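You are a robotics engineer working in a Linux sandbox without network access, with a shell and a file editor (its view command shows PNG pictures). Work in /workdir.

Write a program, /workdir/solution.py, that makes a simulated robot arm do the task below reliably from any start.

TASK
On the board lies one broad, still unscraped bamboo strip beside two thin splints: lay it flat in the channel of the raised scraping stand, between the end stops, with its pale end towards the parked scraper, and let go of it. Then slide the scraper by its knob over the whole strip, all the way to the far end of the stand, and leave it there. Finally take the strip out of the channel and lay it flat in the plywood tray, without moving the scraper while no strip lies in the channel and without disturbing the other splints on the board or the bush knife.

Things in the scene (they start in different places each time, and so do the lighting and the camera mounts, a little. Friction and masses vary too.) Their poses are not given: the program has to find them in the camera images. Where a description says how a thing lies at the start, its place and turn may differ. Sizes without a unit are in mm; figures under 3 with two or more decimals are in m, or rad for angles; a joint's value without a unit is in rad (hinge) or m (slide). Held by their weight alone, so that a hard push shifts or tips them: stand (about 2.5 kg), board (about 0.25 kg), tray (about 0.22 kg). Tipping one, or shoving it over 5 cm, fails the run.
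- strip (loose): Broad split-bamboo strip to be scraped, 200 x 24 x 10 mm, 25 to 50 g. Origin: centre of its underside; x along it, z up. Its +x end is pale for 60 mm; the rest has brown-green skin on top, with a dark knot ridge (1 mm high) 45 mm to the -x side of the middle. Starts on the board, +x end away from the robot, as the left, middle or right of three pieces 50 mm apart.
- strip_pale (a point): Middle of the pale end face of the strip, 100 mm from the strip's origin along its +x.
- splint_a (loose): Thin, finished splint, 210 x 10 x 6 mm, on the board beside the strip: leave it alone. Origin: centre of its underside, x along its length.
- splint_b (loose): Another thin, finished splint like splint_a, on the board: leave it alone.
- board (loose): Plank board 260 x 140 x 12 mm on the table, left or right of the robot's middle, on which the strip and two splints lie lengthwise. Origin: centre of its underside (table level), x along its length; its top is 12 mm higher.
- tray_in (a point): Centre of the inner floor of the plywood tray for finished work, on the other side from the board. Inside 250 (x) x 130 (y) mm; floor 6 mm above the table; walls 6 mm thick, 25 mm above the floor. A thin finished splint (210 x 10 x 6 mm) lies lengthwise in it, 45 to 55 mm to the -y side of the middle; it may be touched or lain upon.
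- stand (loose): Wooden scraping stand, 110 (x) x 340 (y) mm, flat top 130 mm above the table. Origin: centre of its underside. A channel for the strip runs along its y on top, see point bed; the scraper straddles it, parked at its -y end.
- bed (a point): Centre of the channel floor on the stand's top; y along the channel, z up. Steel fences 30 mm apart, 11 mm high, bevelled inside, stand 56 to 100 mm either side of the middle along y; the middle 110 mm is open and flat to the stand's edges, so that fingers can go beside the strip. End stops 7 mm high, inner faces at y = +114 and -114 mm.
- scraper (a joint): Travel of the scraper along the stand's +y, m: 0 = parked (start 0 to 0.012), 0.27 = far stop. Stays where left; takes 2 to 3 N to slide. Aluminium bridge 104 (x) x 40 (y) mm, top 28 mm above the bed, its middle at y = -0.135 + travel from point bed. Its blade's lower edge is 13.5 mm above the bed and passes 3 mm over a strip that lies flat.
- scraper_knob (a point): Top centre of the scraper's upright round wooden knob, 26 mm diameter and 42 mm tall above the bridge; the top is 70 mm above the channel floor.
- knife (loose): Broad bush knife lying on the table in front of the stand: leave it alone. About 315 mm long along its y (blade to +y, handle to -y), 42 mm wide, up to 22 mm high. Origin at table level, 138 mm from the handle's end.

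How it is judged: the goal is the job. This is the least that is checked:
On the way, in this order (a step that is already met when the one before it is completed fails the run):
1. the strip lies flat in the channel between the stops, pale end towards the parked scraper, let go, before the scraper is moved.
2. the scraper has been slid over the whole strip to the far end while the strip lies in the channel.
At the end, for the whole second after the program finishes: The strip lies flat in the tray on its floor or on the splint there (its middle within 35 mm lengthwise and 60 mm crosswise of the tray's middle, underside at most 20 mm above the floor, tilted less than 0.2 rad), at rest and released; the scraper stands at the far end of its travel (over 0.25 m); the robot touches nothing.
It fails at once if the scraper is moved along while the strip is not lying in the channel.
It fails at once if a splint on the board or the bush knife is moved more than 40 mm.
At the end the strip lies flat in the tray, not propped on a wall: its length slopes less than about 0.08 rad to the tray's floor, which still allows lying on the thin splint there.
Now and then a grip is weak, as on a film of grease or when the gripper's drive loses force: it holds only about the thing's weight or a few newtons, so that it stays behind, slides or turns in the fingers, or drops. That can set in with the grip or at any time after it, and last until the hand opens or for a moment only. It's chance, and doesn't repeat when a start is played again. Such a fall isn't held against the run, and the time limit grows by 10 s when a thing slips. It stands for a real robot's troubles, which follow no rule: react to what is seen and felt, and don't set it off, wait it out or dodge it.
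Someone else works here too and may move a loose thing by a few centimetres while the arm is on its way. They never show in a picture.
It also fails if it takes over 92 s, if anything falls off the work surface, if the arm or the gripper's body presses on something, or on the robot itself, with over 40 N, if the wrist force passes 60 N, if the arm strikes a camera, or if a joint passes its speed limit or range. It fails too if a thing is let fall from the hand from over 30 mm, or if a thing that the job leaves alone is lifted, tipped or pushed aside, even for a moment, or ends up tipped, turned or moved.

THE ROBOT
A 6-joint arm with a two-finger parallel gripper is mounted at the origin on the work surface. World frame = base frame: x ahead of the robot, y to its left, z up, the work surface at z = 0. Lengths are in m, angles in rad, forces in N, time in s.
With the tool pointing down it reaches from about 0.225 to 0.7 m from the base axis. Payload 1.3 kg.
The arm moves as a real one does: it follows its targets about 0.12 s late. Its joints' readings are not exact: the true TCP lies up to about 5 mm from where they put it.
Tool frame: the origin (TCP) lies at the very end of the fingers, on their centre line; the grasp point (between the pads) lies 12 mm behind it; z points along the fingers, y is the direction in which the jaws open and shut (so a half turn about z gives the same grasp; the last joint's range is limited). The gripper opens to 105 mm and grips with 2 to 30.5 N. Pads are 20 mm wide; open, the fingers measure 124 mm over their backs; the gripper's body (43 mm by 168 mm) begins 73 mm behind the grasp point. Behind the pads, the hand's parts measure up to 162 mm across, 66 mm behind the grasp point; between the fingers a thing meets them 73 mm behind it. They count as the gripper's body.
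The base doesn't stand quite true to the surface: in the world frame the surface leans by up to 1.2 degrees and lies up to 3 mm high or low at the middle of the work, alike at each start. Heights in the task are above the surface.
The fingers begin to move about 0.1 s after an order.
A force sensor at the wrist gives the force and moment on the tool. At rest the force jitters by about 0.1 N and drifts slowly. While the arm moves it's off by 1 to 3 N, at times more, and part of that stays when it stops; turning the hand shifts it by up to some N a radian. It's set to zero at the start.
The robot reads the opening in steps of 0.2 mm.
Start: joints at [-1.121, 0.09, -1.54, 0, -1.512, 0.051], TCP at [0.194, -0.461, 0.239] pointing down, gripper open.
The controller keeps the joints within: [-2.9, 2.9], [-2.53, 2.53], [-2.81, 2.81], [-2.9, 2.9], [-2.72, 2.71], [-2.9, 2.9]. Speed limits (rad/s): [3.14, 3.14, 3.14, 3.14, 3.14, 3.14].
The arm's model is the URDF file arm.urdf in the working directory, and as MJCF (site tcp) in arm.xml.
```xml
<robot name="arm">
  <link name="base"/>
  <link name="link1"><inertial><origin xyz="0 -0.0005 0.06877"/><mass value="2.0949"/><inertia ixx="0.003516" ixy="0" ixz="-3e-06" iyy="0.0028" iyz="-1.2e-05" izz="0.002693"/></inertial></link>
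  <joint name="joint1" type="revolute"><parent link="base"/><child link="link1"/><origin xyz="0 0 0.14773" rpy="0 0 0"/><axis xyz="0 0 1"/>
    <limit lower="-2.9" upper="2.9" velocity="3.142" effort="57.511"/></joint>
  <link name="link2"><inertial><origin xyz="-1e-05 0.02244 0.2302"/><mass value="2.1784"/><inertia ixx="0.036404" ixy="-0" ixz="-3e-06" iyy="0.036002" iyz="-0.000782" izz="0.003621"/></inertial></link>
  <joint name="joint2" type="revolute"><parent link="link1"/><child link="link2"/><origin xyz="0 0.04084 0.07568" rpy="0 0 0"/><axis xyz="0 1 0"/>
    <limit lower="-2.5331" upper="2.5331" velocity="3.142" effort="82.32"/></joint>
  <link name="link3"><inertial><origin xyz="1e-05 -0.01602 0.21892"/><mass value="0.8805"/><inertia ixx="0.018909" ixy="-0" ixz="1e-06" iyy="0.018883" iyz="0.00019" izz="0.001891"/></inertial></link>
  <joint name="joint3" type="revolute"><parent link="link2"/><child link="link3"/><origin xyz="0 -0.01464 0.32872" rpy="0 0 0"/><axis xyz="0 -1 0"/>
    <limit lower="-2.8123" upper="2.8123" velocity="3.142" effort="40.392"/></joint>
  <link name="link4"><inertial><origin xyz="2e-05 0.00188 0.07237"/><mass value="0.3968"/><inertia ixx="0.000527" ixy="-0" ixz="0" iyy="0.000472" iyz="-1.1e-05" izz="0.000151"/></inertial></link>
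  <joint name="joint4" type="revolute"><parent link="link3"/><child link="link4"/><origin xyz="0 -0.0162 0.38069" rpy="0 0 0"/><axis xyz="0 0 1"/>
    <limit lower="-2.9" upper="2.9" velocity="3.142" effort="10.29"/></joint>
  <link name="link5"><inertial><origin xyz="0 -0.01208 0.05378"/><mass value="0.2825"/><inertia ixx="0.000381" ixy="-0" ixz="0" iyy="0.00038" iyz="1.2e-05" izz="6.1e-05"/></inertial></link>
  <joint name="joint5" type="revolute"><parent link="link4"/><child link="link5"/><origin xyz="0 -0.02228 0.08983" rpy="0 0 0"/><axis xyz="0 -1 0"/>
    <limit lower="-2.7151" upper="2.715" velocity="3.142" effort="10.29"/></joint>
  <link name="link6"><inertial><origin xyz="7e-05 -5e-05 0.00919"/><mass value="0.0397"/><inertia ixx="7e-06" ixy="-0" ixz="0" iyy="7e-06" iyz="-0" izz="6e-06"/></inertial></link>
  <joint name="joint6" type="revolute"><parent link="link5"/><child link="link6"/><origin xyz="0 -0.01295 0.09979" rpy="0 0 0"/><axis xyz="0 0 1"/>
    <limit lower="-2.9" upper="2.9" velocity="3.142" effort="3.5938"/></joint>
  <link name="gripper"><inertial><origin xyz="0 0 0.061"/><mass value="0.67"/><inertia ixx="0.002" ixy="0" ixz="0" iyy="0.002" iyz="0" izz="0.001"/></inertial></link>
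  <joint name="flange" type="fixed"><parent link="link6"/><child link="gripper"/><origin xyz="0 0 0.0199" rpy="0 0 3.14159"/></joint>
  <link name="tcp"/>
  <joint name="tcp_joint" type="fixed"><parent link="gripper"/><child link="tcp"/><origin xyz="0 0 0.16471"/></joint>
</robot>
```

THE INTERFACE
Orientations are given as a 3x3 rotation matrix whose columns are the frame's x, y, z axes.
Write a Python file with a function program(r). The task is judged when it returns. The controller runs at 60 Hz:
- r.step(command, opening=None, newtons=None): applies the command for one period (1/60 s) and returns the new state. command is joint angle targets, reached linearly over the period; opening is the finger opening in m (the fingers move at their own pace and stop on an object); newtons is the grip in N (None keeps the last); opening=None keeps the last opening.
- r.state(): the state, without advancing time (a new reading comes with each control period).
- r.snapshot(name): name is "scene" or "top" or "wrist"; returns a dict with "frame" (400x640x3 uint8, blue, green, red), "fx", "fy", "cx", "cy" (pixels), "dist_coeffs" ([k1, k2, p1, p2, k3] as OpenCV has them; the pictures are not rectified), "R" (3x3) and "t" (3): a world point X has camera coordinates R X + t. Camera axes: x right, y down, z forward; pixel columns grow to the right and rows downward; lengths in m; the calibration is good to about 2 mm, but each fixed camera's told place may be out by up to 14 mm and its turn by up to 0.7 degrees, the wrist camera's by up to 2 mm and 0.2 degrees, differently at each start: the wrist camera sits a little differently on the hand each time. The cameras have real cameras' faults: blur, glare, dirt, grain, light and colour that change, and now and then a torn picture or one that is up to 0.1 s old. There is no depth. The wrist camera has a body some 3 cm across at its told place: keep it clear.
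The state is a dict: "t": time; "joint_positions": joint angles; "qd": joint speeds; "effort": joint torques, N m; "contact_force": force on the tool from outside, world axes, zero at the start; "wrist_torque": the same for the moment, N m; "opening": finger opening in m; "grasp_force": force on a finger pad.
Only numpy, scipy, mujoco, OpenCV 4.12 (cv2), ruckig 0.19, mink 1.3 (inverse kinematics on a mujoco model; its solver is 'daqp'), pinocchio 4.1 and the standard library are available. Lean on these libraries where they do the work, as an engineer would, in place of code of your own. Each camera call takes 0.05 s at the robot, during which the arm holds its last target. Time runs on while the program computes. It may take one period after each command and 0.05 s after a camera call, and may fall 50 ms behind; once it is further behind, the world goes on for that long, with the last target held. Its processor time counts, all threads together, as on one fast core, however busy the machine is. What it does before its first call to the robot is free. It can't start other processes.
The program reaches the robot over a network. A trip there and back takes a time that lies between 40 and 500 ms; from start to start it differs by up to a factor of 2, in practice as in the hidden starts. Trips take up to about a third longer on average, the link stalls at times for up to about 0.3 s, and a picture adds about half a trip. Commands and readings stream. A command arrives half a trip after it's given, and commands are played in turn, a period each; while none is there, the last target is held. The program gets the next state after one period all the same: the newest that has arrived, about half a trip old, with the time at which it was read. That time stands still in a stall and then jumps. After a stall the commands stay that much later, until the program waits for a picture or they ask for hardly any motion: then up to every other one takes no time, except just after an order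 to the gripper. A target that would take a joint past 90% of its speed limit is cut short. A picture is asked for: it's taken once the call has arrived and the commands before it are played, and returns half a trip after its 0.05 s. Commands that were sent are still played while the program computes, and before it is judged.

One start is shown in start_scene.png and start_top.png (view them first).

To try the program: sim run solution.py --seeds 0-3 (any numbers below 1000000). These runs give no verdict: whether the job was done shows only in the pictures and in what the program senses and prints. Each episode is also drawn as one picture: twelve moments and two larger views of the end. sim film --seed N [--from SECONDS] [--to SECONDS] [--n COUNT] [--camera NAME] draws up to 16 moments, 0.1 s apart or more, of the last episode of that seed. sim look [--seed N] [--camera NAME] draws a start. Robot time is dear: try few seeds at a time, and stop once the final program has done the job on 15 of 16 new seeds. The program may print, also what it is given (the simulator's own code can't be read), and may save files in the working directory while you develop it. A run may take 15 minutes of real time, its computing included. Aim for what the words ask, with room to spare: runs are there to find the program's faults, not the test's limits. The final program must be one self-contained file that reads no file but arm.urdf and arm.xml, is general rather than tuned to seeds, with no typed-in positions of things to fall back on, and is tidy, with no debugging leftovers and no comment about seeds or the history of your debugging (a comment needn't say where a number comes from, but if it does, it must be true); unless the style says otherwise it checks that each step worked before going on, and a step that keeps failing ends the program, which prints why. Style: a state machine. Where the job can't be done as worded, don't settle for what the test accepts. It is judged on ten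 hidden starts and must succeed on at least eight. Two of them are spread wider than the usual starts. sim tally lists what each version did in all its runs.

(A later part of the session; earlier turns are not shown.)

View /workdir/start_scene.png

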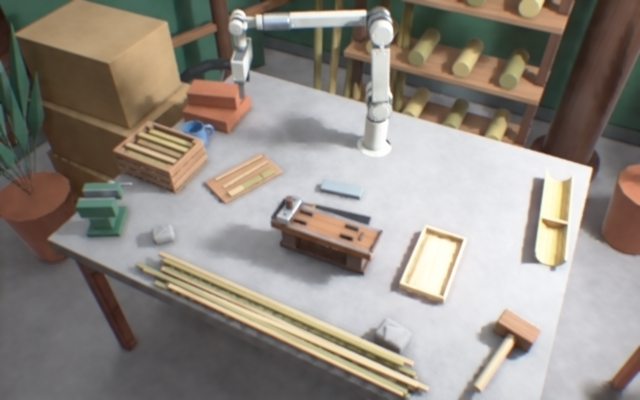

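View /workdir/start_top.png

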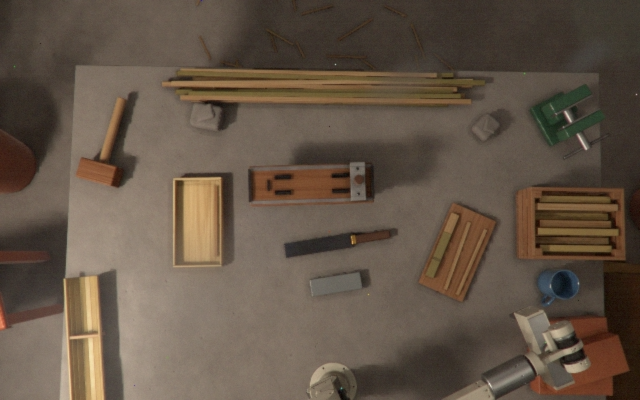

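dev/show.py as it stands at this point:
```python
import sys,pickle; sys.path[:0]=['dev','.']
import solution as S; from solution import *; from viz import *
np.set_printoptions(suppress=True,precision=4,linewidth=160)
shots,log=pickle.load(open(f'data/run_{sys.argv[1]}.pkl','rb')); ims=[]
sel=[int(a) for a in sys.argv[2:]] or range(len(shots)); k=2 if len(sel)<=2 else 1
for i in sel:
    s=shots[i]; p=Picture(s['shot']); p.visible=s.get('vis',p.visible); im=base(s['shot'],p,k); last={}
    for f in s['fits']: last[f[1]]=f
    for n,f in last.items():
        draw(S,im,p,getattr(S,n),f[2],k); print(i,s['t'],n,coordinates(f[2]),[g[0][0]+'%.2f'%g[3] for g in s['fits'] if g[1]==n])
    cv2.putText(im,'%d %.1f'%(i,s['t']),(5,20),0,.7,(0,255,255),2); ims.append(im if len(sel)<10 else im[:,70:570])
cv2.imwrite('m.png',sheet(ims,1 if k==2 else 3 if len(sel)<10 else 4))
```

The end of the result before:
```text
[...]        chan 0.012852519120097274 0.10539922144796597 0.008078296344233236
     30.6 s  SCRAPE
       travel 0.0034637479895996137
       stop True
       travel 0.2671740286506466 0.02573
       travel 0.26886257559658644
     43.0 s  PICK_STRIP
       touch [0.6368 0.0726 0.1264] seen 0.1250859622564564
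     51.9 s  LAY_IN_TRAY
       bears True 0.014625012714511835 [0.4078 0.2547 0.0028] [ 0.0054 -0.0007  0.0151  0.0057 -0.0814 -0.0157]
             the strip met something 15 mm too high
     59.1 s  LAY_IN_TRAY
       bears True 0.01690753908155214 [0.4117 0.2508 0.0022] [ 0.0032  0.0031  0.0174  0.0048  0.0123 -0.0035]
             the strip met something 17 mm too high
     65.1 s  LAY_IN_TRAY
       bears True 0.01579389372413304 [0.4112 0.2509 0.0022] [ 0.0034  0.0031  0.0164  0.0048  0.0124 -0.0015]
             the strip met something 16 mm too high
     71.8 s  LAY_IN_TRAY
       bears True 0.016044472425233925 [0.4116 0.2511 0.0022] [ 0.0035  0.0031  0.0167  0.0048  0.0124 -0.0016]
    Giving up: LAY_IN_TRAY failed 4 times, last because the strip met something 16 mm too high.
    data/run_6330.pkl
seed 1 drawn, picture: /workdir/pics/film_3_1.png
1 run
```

```bash
cd /workdir; python3 dev/show.py 6330 3 4 5 6 8 9 10 11 12 14 15 16
```

View /workdir/m.png

```text
3 7.4333 strip_model [ 0.515  -0.1942  0.0122 -0.0119  0.0121  0.1882] ['s0.68', 'r0.86', 'r0.89']
4 10.8833 strip_model [ 0.515  -0.1947  0.0181 -0.0119  0.0916  0.1897] ['s0.55', 'r1.00']
5 12.275 strip_model [ 0.5145 -0.1926  0.0434 -0.0138  0.0889  0.1954] ['s0.44', 'r1.00', 'r0.98']
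6 15.9417 strip_model [ 0.59    0.0705  0.2229 -0.0106 -0.0119 -1.4724] ['s0.46', 'r0.97', 'r0.95']
6 15.9417 stand_model [ 0.6388  0.067   0.1209 -0.0129  0.0114  0.0973] ['s0.29', 'r0.90']
8 22.4833 strip_model [ 0.5934  0.0694  0.2178 -0.0099 -0.0126 -1.4828] ['s0.45', 'r0.98', 'r0.97']
8 22.4833 stand_model [ 0.6389  0.0669  0.1206 -0.0129  0.0114  0.0968] ['s0.27', 'r0.93']
9 23.7333 strip_model [ 0.6386  0.0725  0.1489 -0.0109 -0.0127 -1.4722] ['s0.48', 'r0.93', 'r0.94']
9 23.7333 stand_model [ 0.6371  0.0674  0.1263 -0.0127  0.0112  0.0978] ['s0.22', 'r0.79']
10 30.5667 stand_model [ 0.6344  0.0692  0.1279 -0.012   0.0109  0.1003] ['s0.58', 'r0.86']
10 30.5667 strip_model [ 0.6339  0.0744  0.1258 -0.0097 -0.0129 -1.4624] ['s0.81', 'r0.87', 'r0.87']
11 32.3167 stand_model [ 0.6354  0.0693  0.129  -0.0121  0.0111  0.1024] ['s0.44', 'r0.88']
11 32.3167 scraper_model [ 0.647  -0.0618  0.13   -0.012   0.0109  0.1024] ['s0.57', 'r0.47']
12 42.95 stand_model [ 0.6339  0.0698  0.1284 -0.0134  0.0113  0.1006] ['s0.48', 'r0.90']
12 42.95 scraper_model [ 0.6185  0.2027  0.1249 -0.0135  0.0111  0.1006] ['s0.56', 'r0.47']
14 46.8 strip_model [ 0.6368  0.0727  0.1251 -0.0096 -0.0129 -1.4697] ['s0.68', 'r0.94', 'r0.93']
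15 50.4583 strip_model [ 0.6371  0.0725  0.1254 -0.0095 -0.0127 -1.4739] ['s0.56', 'r0.97', 'r0.94']
16 51.8583 strip_model [ 0.639   0.0729  0.1503 -0.0057 -0.0125 -1.4707] ['s0.48', 'r0.99', 'r0.97']
```

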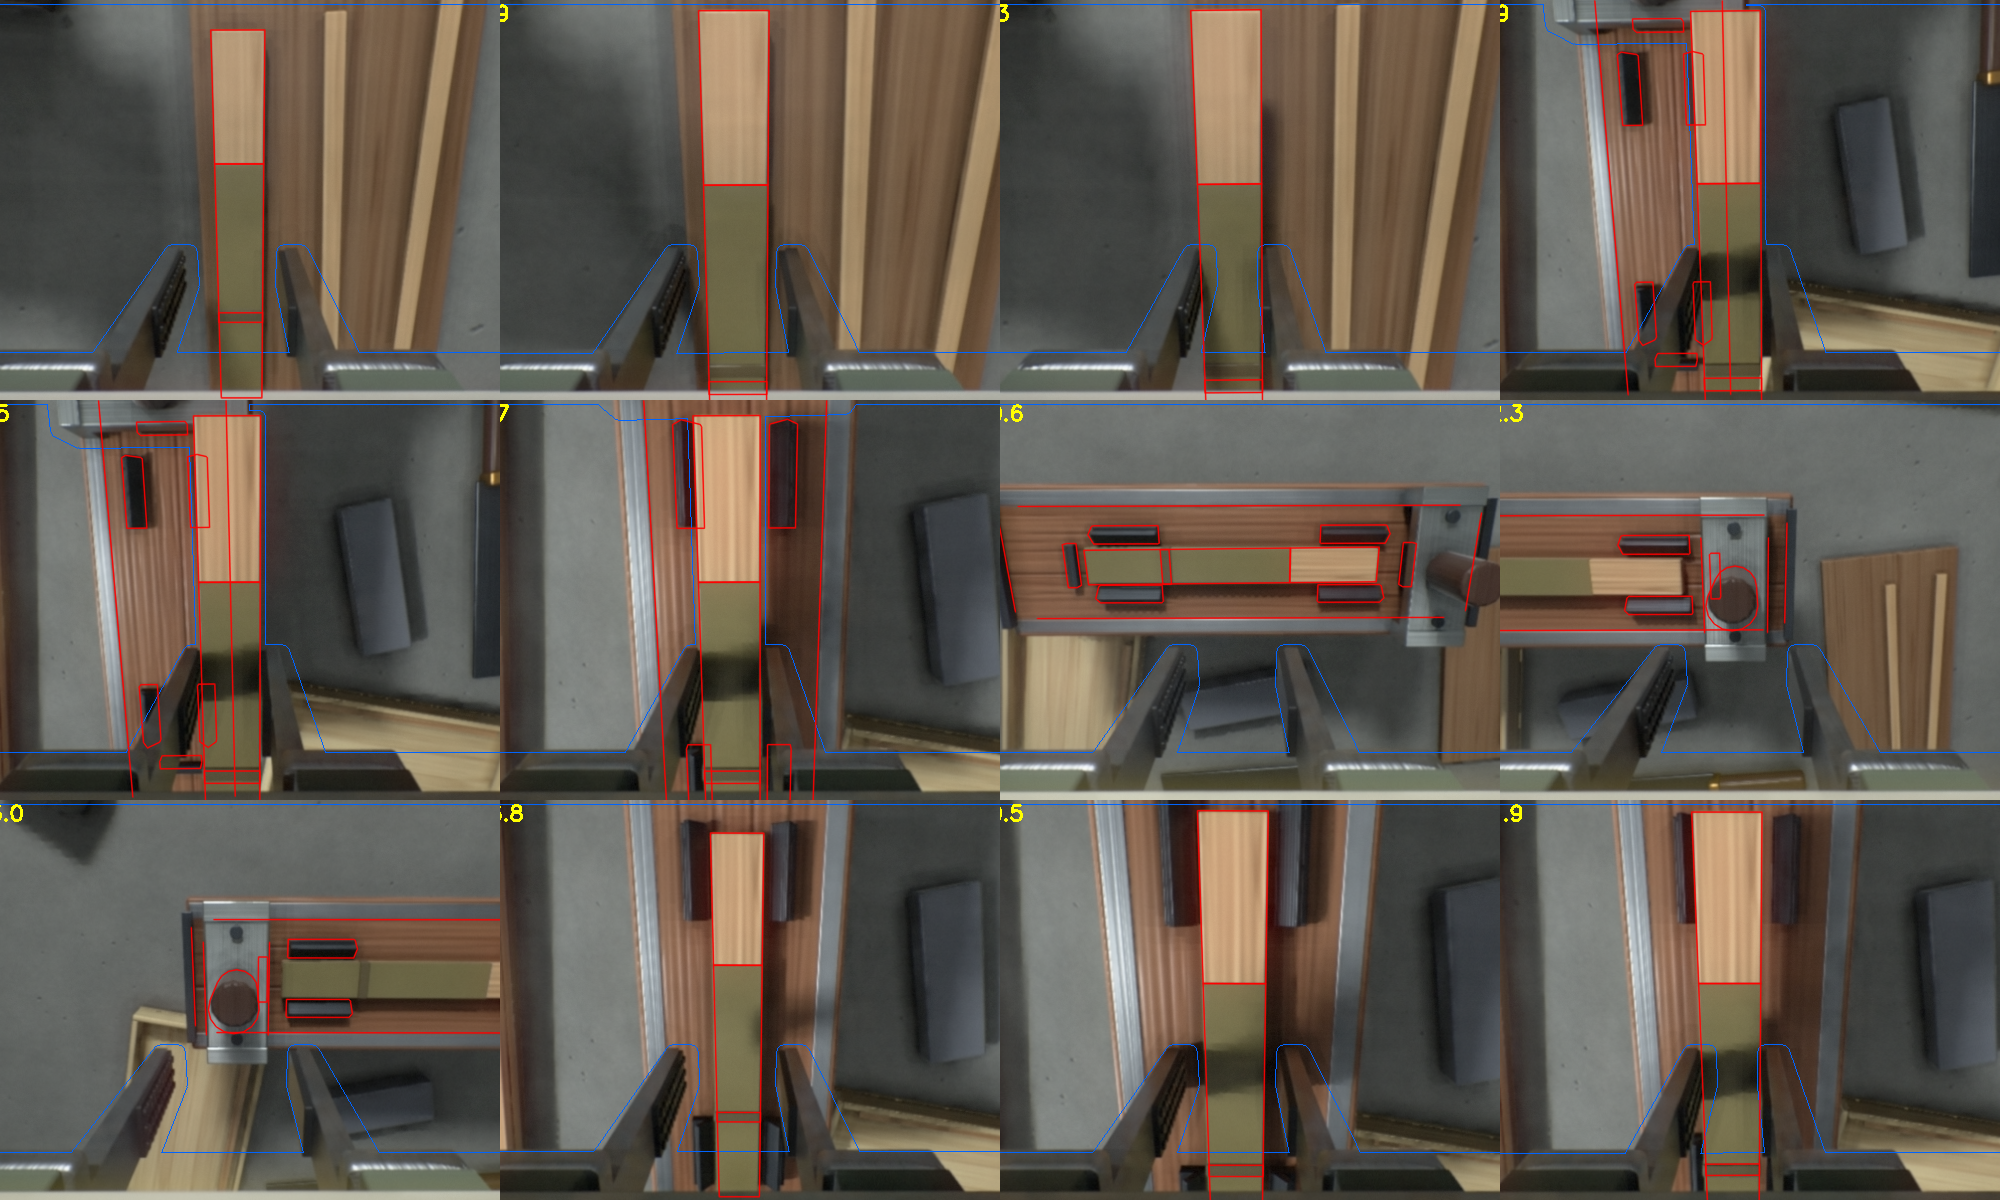

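```bash
cd /workdir; python3 dev/show.py 6330 17 18; cat > dev/tl.py <<'E'
import sys,pickle,numpy as np,mujoco
np.set_printoptions(suppress=True,precision=4,linewidth=160)
shots,log=pickle.load(open(f'data/run_{sys.argv[1]}.pkl','rb'))
m=mujoco.MjModel.from_xml_path('arm.xml'); d=mujoco.MjData(m)
a,b,n=float(sys.argv[2]),float(sys.argv[3]),int(sys.argv[4])
for s in [s for s in log if a<=s['t']<=b][::n]:
    d.qpos[:]=s['joint_positions']; mujoco.mj_kinematics(m,d)
    print('%.2f'%s['t'],d.site_xpos[0],s['contact_force'].round(1),'%.4f %.1f'%(s['opening'],s['grasp_force']))
E
python3 dev/tl.py 6330 0 13 20; echo; python3 dev/tl.py 6330 32 43 15
```

View /workdir/m.png

```text
17 54.6 strip_model [ 0.45    0.2605  0.2344 -0.0006 -0.4561 -0.1006] ['s0.37', 'r0.54', 's0.32', 'r0.77', 's0.33', 'r0.64', 's0.32', 'r0.64', 's0.39', 'r0.42', 's0.29', 'r0.34', 's0.37', 'r0.40']
17 54.6 tray_model [ 0.4135  0.2437  0.0031 -0.0148  0.009  -0.0817] ['s0.50', 'r1.00']
18 60.5667 strip_model [ 0.4594  0.2408  0.247  -0.0166 -0.5274 -0.08  ] ['s0.34', 'r0.80', 's0.29', 'r0.66', 's0.45', 'r0.83', 's0.41', 'r0.78', 's0.31', 'r0.28', 's0.36', 'r0.89', 's0.28', 'r0.37']
18 60.5667 tray_model [ 0.4138  0.2437  0.003  -0.0147  0.009  -0.081 ] ['s0.50', 'r1.00']
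0.35 [ 0.1942 -0.4608  0.2382] [-0.   0.1  0.1] 0.1051 0.0
0.68 [ 0.1942 -0.4608  0.2382] [ 0.2  0.2 -0.1] 0.0710 0.0
1.02 [ 0.1942 -0.4608  0.2382] [0.  0.1 0.1] 0.0400 0.0
1.35 [ 0.212  -0.438   0.2386] [-0.5 -0.5  0.6] 0.0400 0.0
1.68 [ 0.2885 -0.3368  0.2409] [-0.3  0.5  0.1] 0.0400 0.0
2.02 [ 0.3838 -0.2053  0.2433] [ 0.9  2.2 -0.7] 0.0400 0.0
2.34 [ 0.4796 -0.0758  0.2468] [1.7 4.7 0.8] 0.0400 0.0
2.68 [0.5715 0.0488 0.249 ] [2.2 4.4 1.1] 0.0400 0.0
3.02 [0.5978 0.0841 0.2481] [ 1.6  5.4 -0.2] 0.0400 0.0
3.35 [0.5984 0.0841 0.2472] [1.3 5.  0.1] 0.0400 0.0
3.83 [0.5987 0.0841 0.2469] [ 1.5  5.4 -0.1] 0.0400 0.0
4.16 [0.5838 0.0396 0.2411] [2.5 6.3 0.7] 0.0400 0.0
4.50 [ 0.5405 -0.0879  0.2312] [1.5 6.4 1.1] 0.0400 0.0
4.83 [ 0.5118 -0.1707  0.2245] [1.4 5.2 0. ] 0.0400 0.0
5.17 [ 0.51   -0.1765  0.2206] [1.3 5.5 0.8] 0.0400 0.0
5.50 [ 0.5093 -0.1763  0.1666] [ 1.3  5.  -0.3] 0.0400 0.0
5.83 [ 0.5094 -0.1767  0.1448] [1.5 5.5 0.1] 0.0400 0.0
6.32 [ 0.5093 -0.1768  0.1435] [ 1.2  5.6 -0.1] 0.0400 0.0
6.65 [ 0.5113 -0.181   0.1228] [1.4 4.8 0.5] 0.0400 0.0
6.98 [ 0.513  -0.1918  0.0593] [ 1.3  5.4 -0.7] 0.0400 0.0
7.47 [ 0.5144 -0.1934  0.0527] [1.3 5.5 0.1] 0.0400 0.0
7.80 [ 0.516  -0.1939  0.0479] [0.9 5.4 1.5] 0.0400 0.0
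8.13 [ 0.5146 -0.194   0.0267] [1.6 5.8 0.1] 0.0400 0.0
8.47 [ 0.515  -0.1942  0.0267] [ 1.5  5.7 -0. ] 0.0400 0.0
8.79 [ 0.5153 -0.1942  0.0233] [ 1.6  5.8 -0.1] 0.0400 0.0
9.13 [ 0.5151 -0.1942  0.019 ] [1.3 5.6 0.1] 0.0400 0.0
9.46 [ 0.5151 -0.1942  0.0152] [ 1.4  5.8 -0.3] 0.0400 0.0
9.80 [ 0.5151 -0.1942  0.0119] [-1.   7.2  6. ] 0.0400 2.8
10.13 [ 0.5156 -0.1945  0.0119] [-0.4  7.   6.8] 0.0400 3.3
10.47 [ 0.5156 -0.1944  0.0119] [3.5 5.5 3.5] 0.0400 1.7
10.94 [ 0.5148 -0.1942  0.012 ] [3.5 5.2 4.1] 0.0400 1.9
11.28 [ 0.5141 -0.1938  0.0123] [2.1 5.6 2. ] 0.0237 21.2
11.62 [ 0.5135 -0.1936  0.0139] [ 0.9  5.5 -1.1] 0.0237 20.0
11.95 [ 0.5144 -0.1941  0.0363] [1.9 5.3 0.3] 0.0237 20.0
12.43 [ 0.515  -0.1943  0.0382] [ 1.5  5.3 -0.5] 0.0237 20.0
12.77 [ 0.5138 -0.1941  0.0606] [ 0.6  4.5 -0.2] 0.0237 20.0

32.00 [ 0.6285 -0.0658  0.2301] [1.6 5.4 0.1] 0.0500 0.0
32.40 [ 0.6289 -0.0659  0.2297] [1.6 5.3 0.1] 0.0500 0.0
32.64 [ 0.6314 -0.066   0.2277] [ 1.4  4.9 -0.1] 0.0500 0.0
32.90 [ 0.6476 -0.0619  0.2105] [2.1 5.7 0.2] 0.0500 0.0
33.15 [ 0.6492 -0.0612  0.2098] [1.4 5.1 0.3] 0.0500 0.0
33.39 [ 0.6504 -0.0611  0.2098] [ 1.4  5.1 -0.3] 0.0500 0.0
33.64 [ 0.65   -0.0611  0.2022] [1.8 5.4 0.9] 0.0500 0.0
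33.90 [ 0.6494 -0.0611  0.1942] [1.5 5.1 0.2] 0.0500 0.0
34.14 [ 0.6494 -0.0611  0.1875] [1.7 5.  0. ] 0.0500 0.0
34.39 [ 0.6494 -0.0611  0.1809] [1.2 5.  0. ] 0.0500 0.0
34.65 [ 0.6492 -0.0611  0.1721] [1.7 5.1 0.5] 0.0500 0.0
34.89 [ 0.6493 -0.0616  0.1706] [ 2.4  1.8 -0.8] 0.0271 0.7
35.15 [ 0.6493 -0.0614  0.1706] [0.9 4.  0. ] 0.0257 8.0
35.40 [ 0.6493 -0.0614  0.1706] [0.7 3.1 0.1] 0.0257 8.0
35.65 [ 0.6486 -0.0541  0.1704] [-3.1  1.5  8.3] 0.0257 8.0
35.90 [ 0.6464 -0.034   0.1702] [-3.3  2.6  8.7] 0.0257 8.0
36.15 [ 0.6443 -0.014   0.17  ] [-3.5  2.5  7.5] 0.0257 8.0
36.40 [0.6422 0.006  0.1698] [-3.4  1.2  8.7] 0.0257 8.0
36.65 [0.64   0.0261 0.1696] [-4.4  2.2  9. ] 0.0257 8.0
36.90 [0.6379 0.0461 0.1694] [-4.9  1.7  8.8] 0.0257 8.0
37.15 [0.6358 0.0662 0.1692] [-4.1  2.2  8.5] 0.0257 8.0
37.40 [0.6336 0.0863 0.1691] [-1.8  3.7  6.6] 0.0257 8.0
37.64 [0.6315 0.1059 0.1689] [2.2 2.9 4.6] 0.0257 8.0
37.89 [0.6294 0.1266 0.1686] [-1.2  2.3  6.4] 0.0257 8.0
38.14 [0.6273 0.1466 0.1684] [-2.1  2.4  6.3] 0.0257 8.0
38.40 [0.6251 0.1673 0.1682] [-1.8  2.6  5.9] 0.0257 8.0
38.65 [0.623  0.1873 0.168 ] [-1.2  3.3  5.7] 0.0257 8.0
38.90 [0.622  0.1968 0.1679] [-1.7  2.8  5.8] 0.0257 8.0
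39.15 [0.622  0.1968 0.1679] [-1.5  2.9  6.1] 0.0257 8.0
39.40 [0.622  0.1968 0.1679] [-1.5  2.9  6.1] 0.0257 8.0
39.65 [0.622  0.1968 0.1679] [-1.4  2.8  6. ] 0.0257 8.0
39.85 [0.622  0.1969 0.1679] [-1.5  2.8  5.8] 0.0257 8.0
40.15 [0.6218 0.1986 0.1679] [-1.8  2.9  6. ] 0.0257 8.0
40.40 [0.6216 0.2005 0.1679] [-1.7  2.6  6.3] 0.0257 8.0
40.64 [0.6215 0.2009 0.1679] [-1.7 -0.8  6.5] 0.0257 8.0
40.89 [0.6219 0.2012 0.1678] [-0.5 -1.4  6.1] 0.0257 8.0
41.15 [0.6219 0.2026 0.167 ] [1.9 5.4 0.7] 0.0350 0.0
41.40 [0.6218 0.2026 0.1667] [1.4 5.2 0.4] 0.0500 0.0
41.65 [0.6205 0.2018 0.168 ] [ 1.2  5.4 -1.3] 0.0500 0.0
41.90 [0.6218 0.2017 0.2013] [1.9 5.3 0.4] 0.0500 0.0
42.15 [0.6224 0.2014 0.2232] [1.6 5.2 0.7] 0.0500 0.0
42.40 [0.613  0.1987 0.2272] [1.5 4.6 0.5] 0.0500 0.0
42.65 [0.6036 0.1991 0.2287] [1.5 5.2 0.2] 0.0500 0.0
```

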